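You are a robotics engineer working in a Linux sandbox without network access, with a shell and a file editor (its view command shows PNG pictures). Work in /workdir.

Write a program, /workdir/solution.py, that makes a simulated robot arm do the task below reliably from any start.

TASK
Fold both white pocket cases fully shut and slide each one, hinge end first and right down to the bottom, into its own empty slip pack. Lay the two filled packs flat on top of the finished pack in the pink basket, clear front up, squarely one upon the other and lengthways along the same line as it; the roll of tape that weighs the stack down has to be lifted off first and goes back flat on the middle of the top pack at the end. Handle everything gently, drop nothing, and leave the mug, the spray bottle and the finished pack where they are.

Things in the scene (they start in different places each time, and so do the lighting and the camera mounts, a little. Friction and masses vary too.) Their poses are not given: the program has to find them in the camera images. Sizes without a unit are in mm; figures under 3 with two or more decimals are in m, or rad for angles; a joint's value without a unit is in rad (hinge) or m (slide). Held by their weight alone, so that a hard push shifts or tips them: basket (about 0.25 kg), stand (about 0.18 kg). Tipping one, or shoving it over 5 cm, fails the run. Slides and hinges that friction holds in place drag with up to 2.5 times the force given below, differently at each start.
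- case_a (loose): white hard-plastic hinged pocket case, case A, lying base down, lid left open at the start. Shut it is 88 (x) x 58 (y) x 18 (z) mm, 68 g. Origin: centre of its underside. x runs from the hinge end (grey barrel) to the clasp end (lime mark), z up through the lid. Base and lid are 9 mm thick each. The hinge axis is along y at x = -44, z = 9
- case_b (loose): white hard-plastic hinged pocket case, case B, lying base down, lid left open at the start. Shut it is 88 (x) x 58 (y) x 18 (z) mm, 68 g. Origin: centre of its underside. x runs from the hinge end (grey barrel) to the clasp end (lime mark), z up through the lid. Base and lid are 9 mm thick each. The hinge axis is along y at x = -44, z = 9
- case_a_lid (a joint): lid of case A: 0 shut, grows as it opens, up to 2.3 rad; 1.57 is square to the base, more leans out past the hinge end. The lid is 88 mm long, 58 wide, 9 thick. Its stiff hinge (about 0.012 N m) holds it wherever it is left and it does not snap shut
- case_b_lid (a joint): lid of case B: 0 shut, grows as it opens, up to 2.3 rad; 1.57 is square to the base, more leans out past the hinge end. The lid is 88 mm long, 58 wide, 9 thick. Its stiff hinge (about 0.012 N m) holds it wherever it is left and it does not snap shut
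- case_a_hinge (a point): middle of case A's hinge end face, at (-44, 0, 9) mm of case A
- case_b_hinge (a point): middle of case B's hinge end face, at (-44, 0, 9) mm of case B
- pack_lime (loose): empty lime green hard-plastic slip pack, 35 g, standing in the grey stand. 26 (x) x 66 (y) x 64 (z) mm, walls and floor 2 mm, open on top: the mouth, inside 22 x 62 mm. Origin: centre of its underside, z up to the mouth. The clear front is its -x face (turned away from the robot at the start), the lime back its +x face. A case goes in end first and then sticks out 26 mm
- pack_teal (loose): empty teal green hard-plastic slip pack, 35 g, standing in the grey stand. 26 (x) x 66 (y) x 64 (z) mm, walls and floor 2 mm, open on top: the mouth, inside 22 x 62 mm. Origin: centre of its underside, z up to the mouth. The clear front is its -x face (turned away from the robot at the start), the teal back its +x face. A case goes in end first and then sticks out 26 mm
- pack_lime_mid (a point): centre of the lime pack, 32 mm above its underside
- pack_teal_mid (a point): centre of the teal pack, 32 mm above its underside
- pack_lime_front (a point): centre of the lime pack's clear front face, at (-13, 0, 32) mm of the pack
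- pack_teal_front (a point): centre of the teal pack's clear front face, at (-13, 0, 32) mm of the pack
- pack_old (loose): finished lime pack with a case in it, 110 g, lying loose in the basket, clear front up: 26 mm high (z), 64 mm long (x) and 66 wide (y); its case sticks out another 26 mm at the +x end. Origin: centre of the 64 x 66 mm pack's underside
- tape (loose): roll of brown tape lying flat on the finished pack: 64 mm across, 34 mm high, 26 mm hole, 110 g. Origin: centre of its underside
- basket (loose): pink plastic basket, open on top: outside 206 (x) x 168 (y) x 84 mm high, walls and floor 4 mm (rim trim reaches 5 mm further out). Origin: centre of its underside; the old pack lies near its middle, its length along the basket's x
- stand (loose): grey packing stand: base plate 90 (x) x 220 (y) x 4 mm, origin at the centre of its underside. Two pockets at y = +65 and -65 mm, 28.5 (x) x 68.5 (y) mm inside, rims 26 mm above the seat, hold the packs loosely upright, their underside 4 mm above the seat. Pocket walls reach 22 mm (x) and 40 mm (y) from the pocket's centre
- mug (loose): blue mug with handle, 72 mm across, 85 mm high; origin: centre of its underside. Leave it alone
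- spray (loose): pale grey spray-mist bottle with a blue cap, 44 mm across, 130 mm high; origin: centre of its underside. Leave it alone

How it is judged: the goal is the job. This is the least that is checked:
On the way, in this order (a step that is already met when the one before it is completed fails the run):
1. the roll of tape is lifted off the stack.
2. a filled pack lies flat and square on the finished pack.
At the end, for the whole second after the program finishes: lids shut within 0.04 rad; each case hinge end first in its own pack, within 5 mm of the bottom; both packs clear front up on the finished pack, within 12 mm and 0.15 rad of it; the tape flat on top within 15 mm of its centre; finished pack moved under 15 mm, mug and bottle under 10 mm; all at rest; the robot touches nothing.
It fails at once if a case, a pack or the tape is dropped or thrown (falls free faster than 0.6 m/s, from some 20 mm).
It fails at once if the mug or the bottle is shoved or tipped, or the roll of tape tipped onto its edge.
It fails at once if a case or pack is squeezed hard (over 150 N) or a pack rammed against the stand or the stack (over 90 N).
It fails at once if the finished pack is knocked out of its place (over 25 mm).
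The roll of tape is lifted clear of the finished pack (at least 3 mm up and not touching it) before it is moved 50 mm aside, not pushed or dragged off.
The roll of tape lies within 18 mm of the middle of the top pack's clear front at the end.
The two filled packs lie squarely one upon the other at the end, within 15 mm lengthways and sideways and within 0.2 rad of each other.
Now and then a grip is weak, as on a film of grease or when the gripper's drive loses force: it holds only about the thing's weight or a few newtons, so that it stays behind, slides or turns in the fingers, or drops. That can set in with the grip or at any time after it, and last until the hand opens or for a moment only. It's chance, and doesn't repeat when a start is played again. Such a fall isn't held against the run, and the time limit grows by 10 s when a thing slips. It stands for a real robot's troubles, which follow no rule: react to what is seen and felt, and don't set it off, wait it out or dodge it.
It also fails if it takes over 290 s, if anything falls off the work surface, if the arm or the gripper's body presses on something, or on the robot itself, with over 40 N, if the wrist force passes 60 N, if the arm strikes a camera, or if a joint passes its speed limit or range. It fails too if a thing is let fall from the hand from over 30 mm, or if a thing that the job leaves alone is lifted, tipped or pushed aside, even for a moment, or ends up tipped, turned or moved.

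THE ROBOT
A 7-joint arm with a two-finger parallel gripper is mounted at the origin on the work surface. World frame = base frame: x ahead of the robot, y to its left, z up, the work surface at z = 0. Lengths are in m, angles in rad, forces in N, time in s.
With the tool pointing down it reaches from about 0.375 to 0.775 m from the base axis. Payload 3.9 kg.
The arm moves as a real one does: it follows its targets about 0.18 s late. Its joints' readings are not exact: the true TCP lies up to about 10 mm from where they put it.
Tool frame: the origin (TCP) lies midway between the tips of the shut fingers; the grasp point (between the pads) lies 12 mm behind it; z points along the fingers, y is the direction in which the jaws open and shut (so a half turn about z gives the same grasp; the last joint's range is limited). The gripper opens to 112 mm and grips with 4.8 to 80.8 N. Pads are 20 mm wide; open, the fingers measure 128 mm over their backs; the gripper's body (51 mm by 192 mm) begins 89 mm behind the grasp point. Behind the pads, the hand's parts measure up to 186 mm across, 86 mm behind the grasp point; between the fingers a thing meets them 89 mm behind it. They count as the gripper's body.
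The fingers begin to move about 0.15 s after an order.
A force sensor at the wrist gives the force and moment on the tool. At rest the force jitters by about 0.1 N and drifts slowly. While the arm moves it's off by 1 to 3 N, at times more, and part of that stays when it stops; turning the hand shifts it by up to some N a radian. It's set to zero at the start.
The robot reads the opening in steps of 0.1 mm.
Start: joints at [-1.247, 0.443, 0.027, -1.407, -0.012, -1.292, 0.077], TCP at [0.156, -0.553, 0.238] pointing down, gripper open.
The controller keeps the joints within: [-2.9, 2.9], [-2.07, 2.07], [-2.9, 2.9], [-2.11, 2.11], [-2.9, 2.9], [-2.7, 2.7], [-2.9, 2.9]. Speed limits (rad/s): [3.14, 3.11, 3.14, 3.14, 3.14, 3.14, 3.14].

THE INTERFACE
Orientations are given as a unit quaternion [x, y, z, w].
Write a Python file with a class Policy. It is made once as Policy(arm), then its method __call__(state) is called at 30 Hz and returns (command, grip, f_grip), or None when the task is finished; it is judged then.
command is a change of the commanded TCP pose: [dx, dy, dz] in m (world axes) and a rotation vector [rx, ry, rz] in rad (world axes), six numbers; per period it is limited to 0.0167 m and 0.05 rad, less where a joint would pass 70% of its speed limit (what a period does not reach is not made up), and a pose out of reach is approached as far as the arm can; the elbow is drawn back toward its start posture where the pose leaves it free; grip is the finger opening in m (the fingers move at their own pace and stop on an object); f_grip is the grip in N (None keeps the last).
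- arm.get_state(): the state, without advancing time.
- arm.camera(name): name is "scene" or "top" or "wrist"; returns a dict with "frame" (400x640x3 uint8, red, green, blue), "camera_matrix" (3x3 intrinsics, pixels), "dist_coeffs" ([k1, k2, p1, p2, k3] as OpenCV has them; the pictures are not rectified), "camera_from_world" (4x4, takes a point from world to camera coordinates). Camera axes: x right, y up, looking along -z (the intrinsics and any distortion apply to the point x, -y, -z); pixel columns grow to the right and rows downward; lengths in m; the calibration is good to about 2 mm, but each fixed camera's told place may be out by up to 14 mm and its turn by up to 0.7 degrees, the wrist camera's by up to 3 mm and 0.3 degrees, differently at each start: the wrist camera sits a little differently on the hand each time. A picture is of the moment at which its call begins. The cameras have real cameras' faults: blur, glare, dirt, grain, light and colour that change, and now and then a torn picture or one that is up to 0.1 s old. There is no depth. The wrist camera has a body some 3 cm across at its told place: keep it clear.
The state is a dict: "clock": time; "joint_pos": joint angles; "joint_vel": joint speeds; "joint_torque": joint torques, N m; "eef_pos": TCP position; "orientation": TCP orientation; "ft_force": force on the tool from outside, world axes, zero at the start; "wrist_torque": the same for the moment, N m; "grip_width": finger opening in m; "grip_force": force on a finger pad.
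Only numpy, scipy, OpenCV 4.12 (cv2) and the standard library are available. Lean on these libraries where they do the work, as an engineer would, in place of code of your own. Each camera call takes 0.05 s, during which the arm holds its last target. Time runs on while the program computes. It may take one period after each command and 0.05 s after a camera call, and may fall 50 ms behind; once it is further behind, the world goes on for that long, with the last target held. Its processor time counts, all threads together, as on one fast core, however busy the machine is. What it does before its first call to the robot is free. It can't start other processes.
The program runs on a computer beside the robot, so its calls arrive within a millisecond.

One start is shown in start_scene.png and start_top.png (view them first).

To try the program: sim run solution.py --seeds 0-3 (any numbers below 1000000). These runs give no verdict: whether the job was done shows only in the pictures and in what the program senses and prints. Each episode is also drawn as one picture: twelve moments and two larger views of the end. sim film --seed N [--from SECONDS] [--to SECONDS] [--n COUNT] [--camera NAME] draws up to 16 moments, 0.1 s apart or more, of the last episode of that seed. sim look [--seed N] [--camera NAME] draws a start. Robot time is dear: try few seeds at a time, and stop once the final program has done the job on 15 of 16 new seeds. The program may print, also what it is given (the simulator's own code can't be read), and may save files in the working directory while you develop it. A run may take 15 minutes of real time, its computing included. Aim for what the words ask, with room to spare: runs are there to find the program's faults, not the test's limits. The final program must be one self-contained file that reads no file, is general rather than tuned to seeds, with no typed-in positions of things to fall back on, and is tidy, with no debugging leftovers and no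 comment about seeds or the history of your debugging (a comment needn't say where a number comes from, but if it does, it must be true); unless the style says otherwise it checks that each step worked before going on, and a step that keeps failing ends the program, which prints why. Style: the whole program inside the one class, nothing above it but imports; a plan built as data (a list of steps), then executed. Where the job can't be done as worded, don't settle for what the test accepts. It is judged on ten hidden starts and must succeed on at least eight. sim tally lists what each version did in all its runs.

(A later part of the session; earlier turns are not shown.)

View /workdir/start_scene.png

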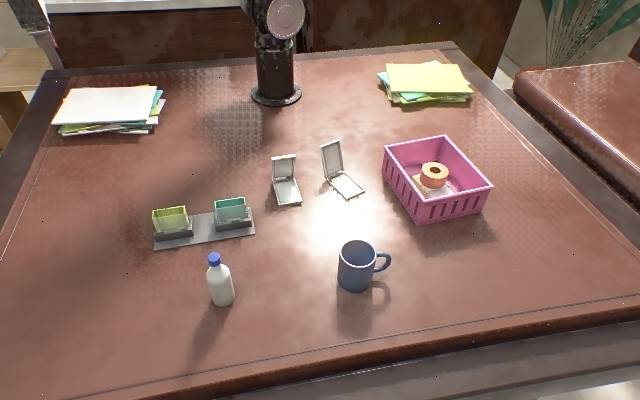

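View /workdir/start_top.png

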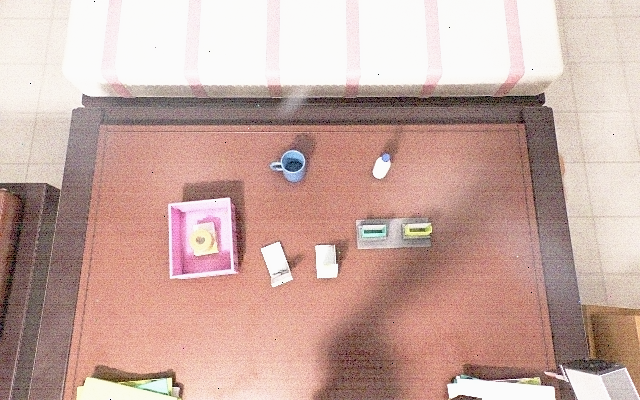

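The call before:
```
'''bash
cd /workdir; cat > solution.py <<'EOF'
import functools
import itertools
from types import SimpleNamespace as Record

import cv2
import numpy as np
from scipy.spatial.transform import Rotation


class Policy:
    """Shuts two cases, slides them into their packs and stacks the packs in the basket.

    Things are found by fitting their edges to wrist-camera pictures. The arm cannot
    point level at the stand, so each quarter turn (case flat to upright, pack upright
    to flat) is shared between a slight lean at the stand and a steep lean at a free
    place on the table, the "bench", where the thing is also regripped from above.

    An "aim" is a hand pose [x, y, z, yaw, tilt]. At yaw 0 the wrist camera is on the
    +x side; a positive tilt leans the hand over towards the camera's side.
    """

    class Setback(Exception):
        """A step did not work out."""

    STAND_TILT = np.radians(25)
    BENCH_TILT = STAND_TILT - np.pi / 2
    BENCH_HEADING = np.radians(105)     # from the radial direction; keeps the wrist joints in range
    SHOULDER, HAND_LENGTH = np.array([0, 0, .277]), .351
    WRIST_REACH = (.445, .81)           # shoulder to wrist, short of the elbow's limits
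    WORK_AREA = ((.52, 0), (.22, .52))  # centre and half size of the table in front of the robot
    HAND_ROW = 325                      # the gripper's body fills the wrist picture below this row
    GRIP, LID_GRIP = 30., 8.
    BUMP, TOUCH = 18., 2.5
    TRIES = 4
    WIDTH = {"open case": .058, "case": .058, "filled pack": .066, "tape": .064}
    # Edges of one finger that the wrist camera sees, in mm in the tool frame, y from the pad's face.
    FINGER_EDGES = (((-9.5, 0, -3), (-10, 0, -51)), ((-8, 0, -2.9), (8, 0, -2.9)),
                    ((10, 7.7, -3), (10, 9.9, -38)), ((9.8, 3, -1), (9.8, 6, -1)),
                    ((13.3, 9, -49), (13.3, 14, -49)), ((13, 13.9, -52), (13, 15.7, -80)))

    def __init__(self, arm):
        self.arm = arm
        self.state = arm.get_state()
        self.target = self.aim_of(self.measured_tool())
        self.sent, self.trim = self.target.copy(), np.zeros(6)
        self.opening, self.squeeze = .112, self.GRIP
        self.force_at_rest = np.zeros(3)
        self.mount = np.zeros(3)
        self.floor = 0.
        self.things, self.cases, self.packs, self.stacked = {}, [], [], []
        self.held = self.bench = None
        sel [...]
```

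View /workdir/m1.png

```text
Python 3.13.15
0 [-0.0071  1.3089 -0.9483] bench [ 0.393  -0.2926] [0.54 0.48] 1.33
    stand (554.1 -261.7 4.7 yaw 0.084 play 0.00 sh 0.69 ev 246)
    basket (547.0 290.6 5.8 yaw 0.008 play 0.00 sh 0.65 ev 71)
    tape (546.3 286.6 54.0 yaw 0.008 play 0.00 sh 0.66 ev 61)
    finished pack (543.1 289.7 24.3 yaw -0.045 play 0.00 sh 0.82 ev 53)
    case A (556.9 103.5 6.1 yaw -0.334 play 1.96 sh 0.77 ev 311)
    case B (486.7 -38.0 3.5 yaw 0.204 play 1.80 sh 0.70 ev 285)
    mug (764.1 67.5 4.7 yaw 0.000 play 0.00 sh 0.00 ev 0)
    bottle (765.4 -235.9 4.7 yaw 0.000 play 0.00 sh 0.00 ev 0)
1 [-1.6266 -0.7998 -0.1363] bench [ 0.393  -0.2926] [0.56 0.5 ] 1.31
    stand (555.3 -265.6 5.0 yaw -0.089 play 0.00 sh 0.73 ev 243)
    basket (567.6 317.1 7.1 yaw 0.094 play 0.00 sh 0.79 ev 54)
    tape (564.5 311.4 53.2 yaw 0.094 play 0.00 sh 0.60 ev 34)
    finished pack (562.2 315.1 24.7 yaw 0.088 play 0.00 sh 0.63 ev 29)
    case A (496.3 -30.3 3.5 yaw -0.314 play 1.84 sh 0.72 ev 304)
    case B (562.4 108.2 4.4 yaw -0.180 play 1.75 sh 0.66 ev 222)
    mug (757.3 100.4 5.0 yaw 0.000 play 0.00 sh 0.00 ev 0)
    bottle (753.2 -236.0 5.0 yaw 0.000 play 0.00 sh 0.00 ev 0)
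2 [-2.2685  1.7069  0.3559] bench [ 0.3684 -0.3231] [0.6  0.46] 1.25
    stand (535.8 -262.6 3.7 yaw -0.044 play 0.00 sh 0.80 ev 300)
    basket (554.2 291.8 5.5 yaw -0.112 play 0.00 sh 0.69 ev 60)
    tape (556.6 297.0 53.2 yaw -0.112 play 0.00 sh 0.61 ev 47)
    finished pack (556.6 294.2 23.6 yaw -0.178 play 0.00 sh 0.64 ev 32)
    case A (494.7 -57.0 1.2 yaw 0.143 play 1.84 sh 0.69 ev 284)
    case B (510.7 114.5 4.0 yaw 0.291 play 1.94 sh 0.68 ev 243)
    mug (780.4 62.1 3.7 yaw 0.000 play 0.00 sh 0.00 ev 0)
    bottle (773.2 -210.4 3.7 yaw 0.000 play 0.00 sh 0.00 ev 0)
3 [0.4179 1.5066 2.2813] bench [ 0.393  -0.2926] [0.58 0.48] 1.26
    stand (551.8 -262.3 4.7 yaw 0.186 play 0.00 sh 0.70 ev 262)
    basket (581.8 299.8 6.5 yaw -0.107 play 0.00 sh 0.79 ev 58)
    tape (586.0 297.5 54.6 yaw -0.107 play 0.00 sh 0.70 ev 49)
    finished pack (582.4 298.1 25.0 yaw -0.160 play 0.00 sh 0.80 ev 43)
    case A (511.4 -53.3 2.7 yaw 0.099 play 1.72 sh 0.70 ev 281)
    case B (523.4 100.9 2.6 yaw 0.357 play 1.87 sh 0.68 ev 225)
    mug (738.1 90.2 4.7 yaw 0.000 play 0.00 sh 0.00 ev 0)
    bottle (741.9 -232.7 4.7 yaw 0.000 play 0.00 sh 0.00 ev 0)
4 [2.0772 1.9548 1.5189] bench [ 0.381  -0.3081] [0.62 0.48] 1.25
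    stand (539.4 -262.3 3.9 yaw 0.148 play 0.00 sh 0.64 ev 197)
    basket (577.7 310.2 8.8 yaw -0.071 play 0.00 sh 0.56 ev 33)
    tape (568.9 313.6 53.4 yaw -0.071 play 0.00 sh 0.46 ev 26)
    finished pack (571.5 308.4 25.4 yaw -0.135 play 0.00 sh 0.79 ev 51)
    case A (556.2 -61.3 6.0 yaw 0.298 play 1.67 sh 0.72 ev 311)
    case B (539.7 111.6 6.8 yaw -0.416 play 1.65 sh 0.64 ev 232)
    mug (749.8 51.0 3.9 yaw 0.000 play 0.00 sh 0.00 ev 0)
    bottle (740.8 -197.8 3.9 yaw 0.000 play 0.00 sh 0.00 ev 0)
5 [-0.1887  0.7575 -0.2074] bench [ 0.381  -0.3081] [0.64 0.48] 1.13
    stand (542.1 -268.6 5.5 yaw -0.003 play 0.00 sh 0.65 ev 220)
    basket (569.5 313.4 7.3 yaw -0.074 play 0.00 sh 0.66 ev 46)
    tape (570.6 317.7 54.8 yaw -0.074 play 0.00 sh 0.64 ev 50)
    finished pack (567.2 317.7 24.9 yaw -0.018 play 0.00 sh 0.68 ev 42)
    case A (534.5 -45.3 4.0 yaw -0.212 play 1.46 sh 0.72 ev 315)
    case B (488.9 102.6 3.3 yaw 0.323 play 1.37 sh 0.68 ev 265)
    mug (774.6 46.4 5.5 yaw 0.000 play 0.00 sh 0.00 ev 0)
    bottle (760.1 -235.4 5.5 yaw 0.000 play 0.00 sh 0.00 ev 0)
6 [-1.2847  0.5578  0.4469] bench [ 0.381  -0.3081] [0.56 0.5 ] 1.28
    stand (540.7 -271.6 5.7 yaw 0.109 play 0.00 sh 0.61 ev 175)
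    basket (557.4 316.0 7.3 yaw 0.058 play 0.00 sh 0.83 ev 68)
    tape (561.0 312.6 56.5 yaw 0.058 play 0.00 sh 0.57 ev 34)
    finished pack (562.6 314.9 24.8 yaw 0.040 play 0.00 sh 0.78 ev 46)
    case A (535.5 -48.1 5.1 yaw -0.230 play 1.55 sh 0.65 ev 271)
    case B (486.6 91.3 5.1 yaw -0.102 play 1.42 sh 0.61 ev 192)
    mug (762.8 47.7 5.7 yaw 0.000 play 0.00 sh 0.00 ev 0)
    bottle (775.4 -251.0 5.7 yaw 0.000 play 0.00 sh 0.00 ev 0)
7 [-0.3701  2.3391 -1.7423] bench [ 0.4044 -0.2767] [0.56 0.48] 1.26
    stand (570.7 -276.8 4.9 yaw 0.119 play 0.00 sh 0.68 ev 146)
    basket (565.4 294.0 6.9 yaw -0.039 play 0.00 sh 0.82 ev 50)
    tape (573.2 292.0 54.6 yaw -0.039 play 0.00 sh 0.62 ev 23)
    finished pack (571.6 295.3 24.6 yaw -0.066 play 0.00 sh 0.74 ev 28)
    case A (495.5 -46.3 3.3 yaw 0.286 play 1.61 sh 0.65 ev 183)
    case B (546.2 102.5 5.3 yaw -0.153 play 1.97 sh 0.68 ev 177)
    mug (755.4 67.3 4.9 yaw 0.000 play 0.00 sh 0.00 ev 0)
    bottle (767.9 -222.8 4.9 yaw 0.000 play 0.00 sh 0.00 ev 0)
8 [-0.2247  2.5551 -0.0775] bench [ 0.3684 -0.3231] [0.5  0.46] 1.23
    stand (532.0 -277.3 4.5 yaw 0.181 play 0.00 sh 0.68 ev 237)
    basket (580.5 292.1 9.1 yaw 0.049 play 0.00 sh 0.60 ev 33)
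    tape (580.3 295.8 54.3 yaw 0.049 play 0.00 sh 0.62 ev 40)
    finished pack (582.4 296.5 26.7 yaw 0.124 play 0.00 sh 0.74 ev 46)
    case A (561.8 -58.6 3.2 yaw 0.070 play 1.91 sh 0.66 ev 231)
    case B (558.4 112.9 5.0 yaw 0.045 play 1.60 sh 0.58 ev 164)
    mug (752.1 42.7 4.5 yaw 0.000 play 0.00 sh 0.00 ev 0)
    bottle (745.2 -227.8 4.5 yaw 0.000 play 0.00 sh 0.00 ev 0)
9 [-2.0449 -0.6815  1.5074] bench [ 0.381  -0.3081] [0.6  0.46] 1.24
    stand (545.1 -256.6 3.3 yaw 0.122 play 0.00 sh 0.61 ev 217)
    basket (589.8 288.6 6.8 yaw -0.094 play 0.00 sh 0.70 ev 46)
    tape (583.2 289.0 53.5 yaw -0.094 play 0.00 sh 0.67 ev 49)
    finished pack (582.4 284.7 24.9 yaw -0.039 play 0.00 sh 0.70 ev 31)
    case A (510.7 -39.1 2.2 yaw 0.079 play 1.93 sh 0.60 ev 216)
    case B (526.3 96.3 4.3 yaw -0.219 play 1.75 sh 0.61 ev 200)
    mug (753.0 48.5 3.3 yaw 0.000 play 0.00 sh 0.00 ev 0)
    bottle (749.6 -193.6 3.3 yaw 0.000 play 0.00 sh 0.00 ev 0)
```

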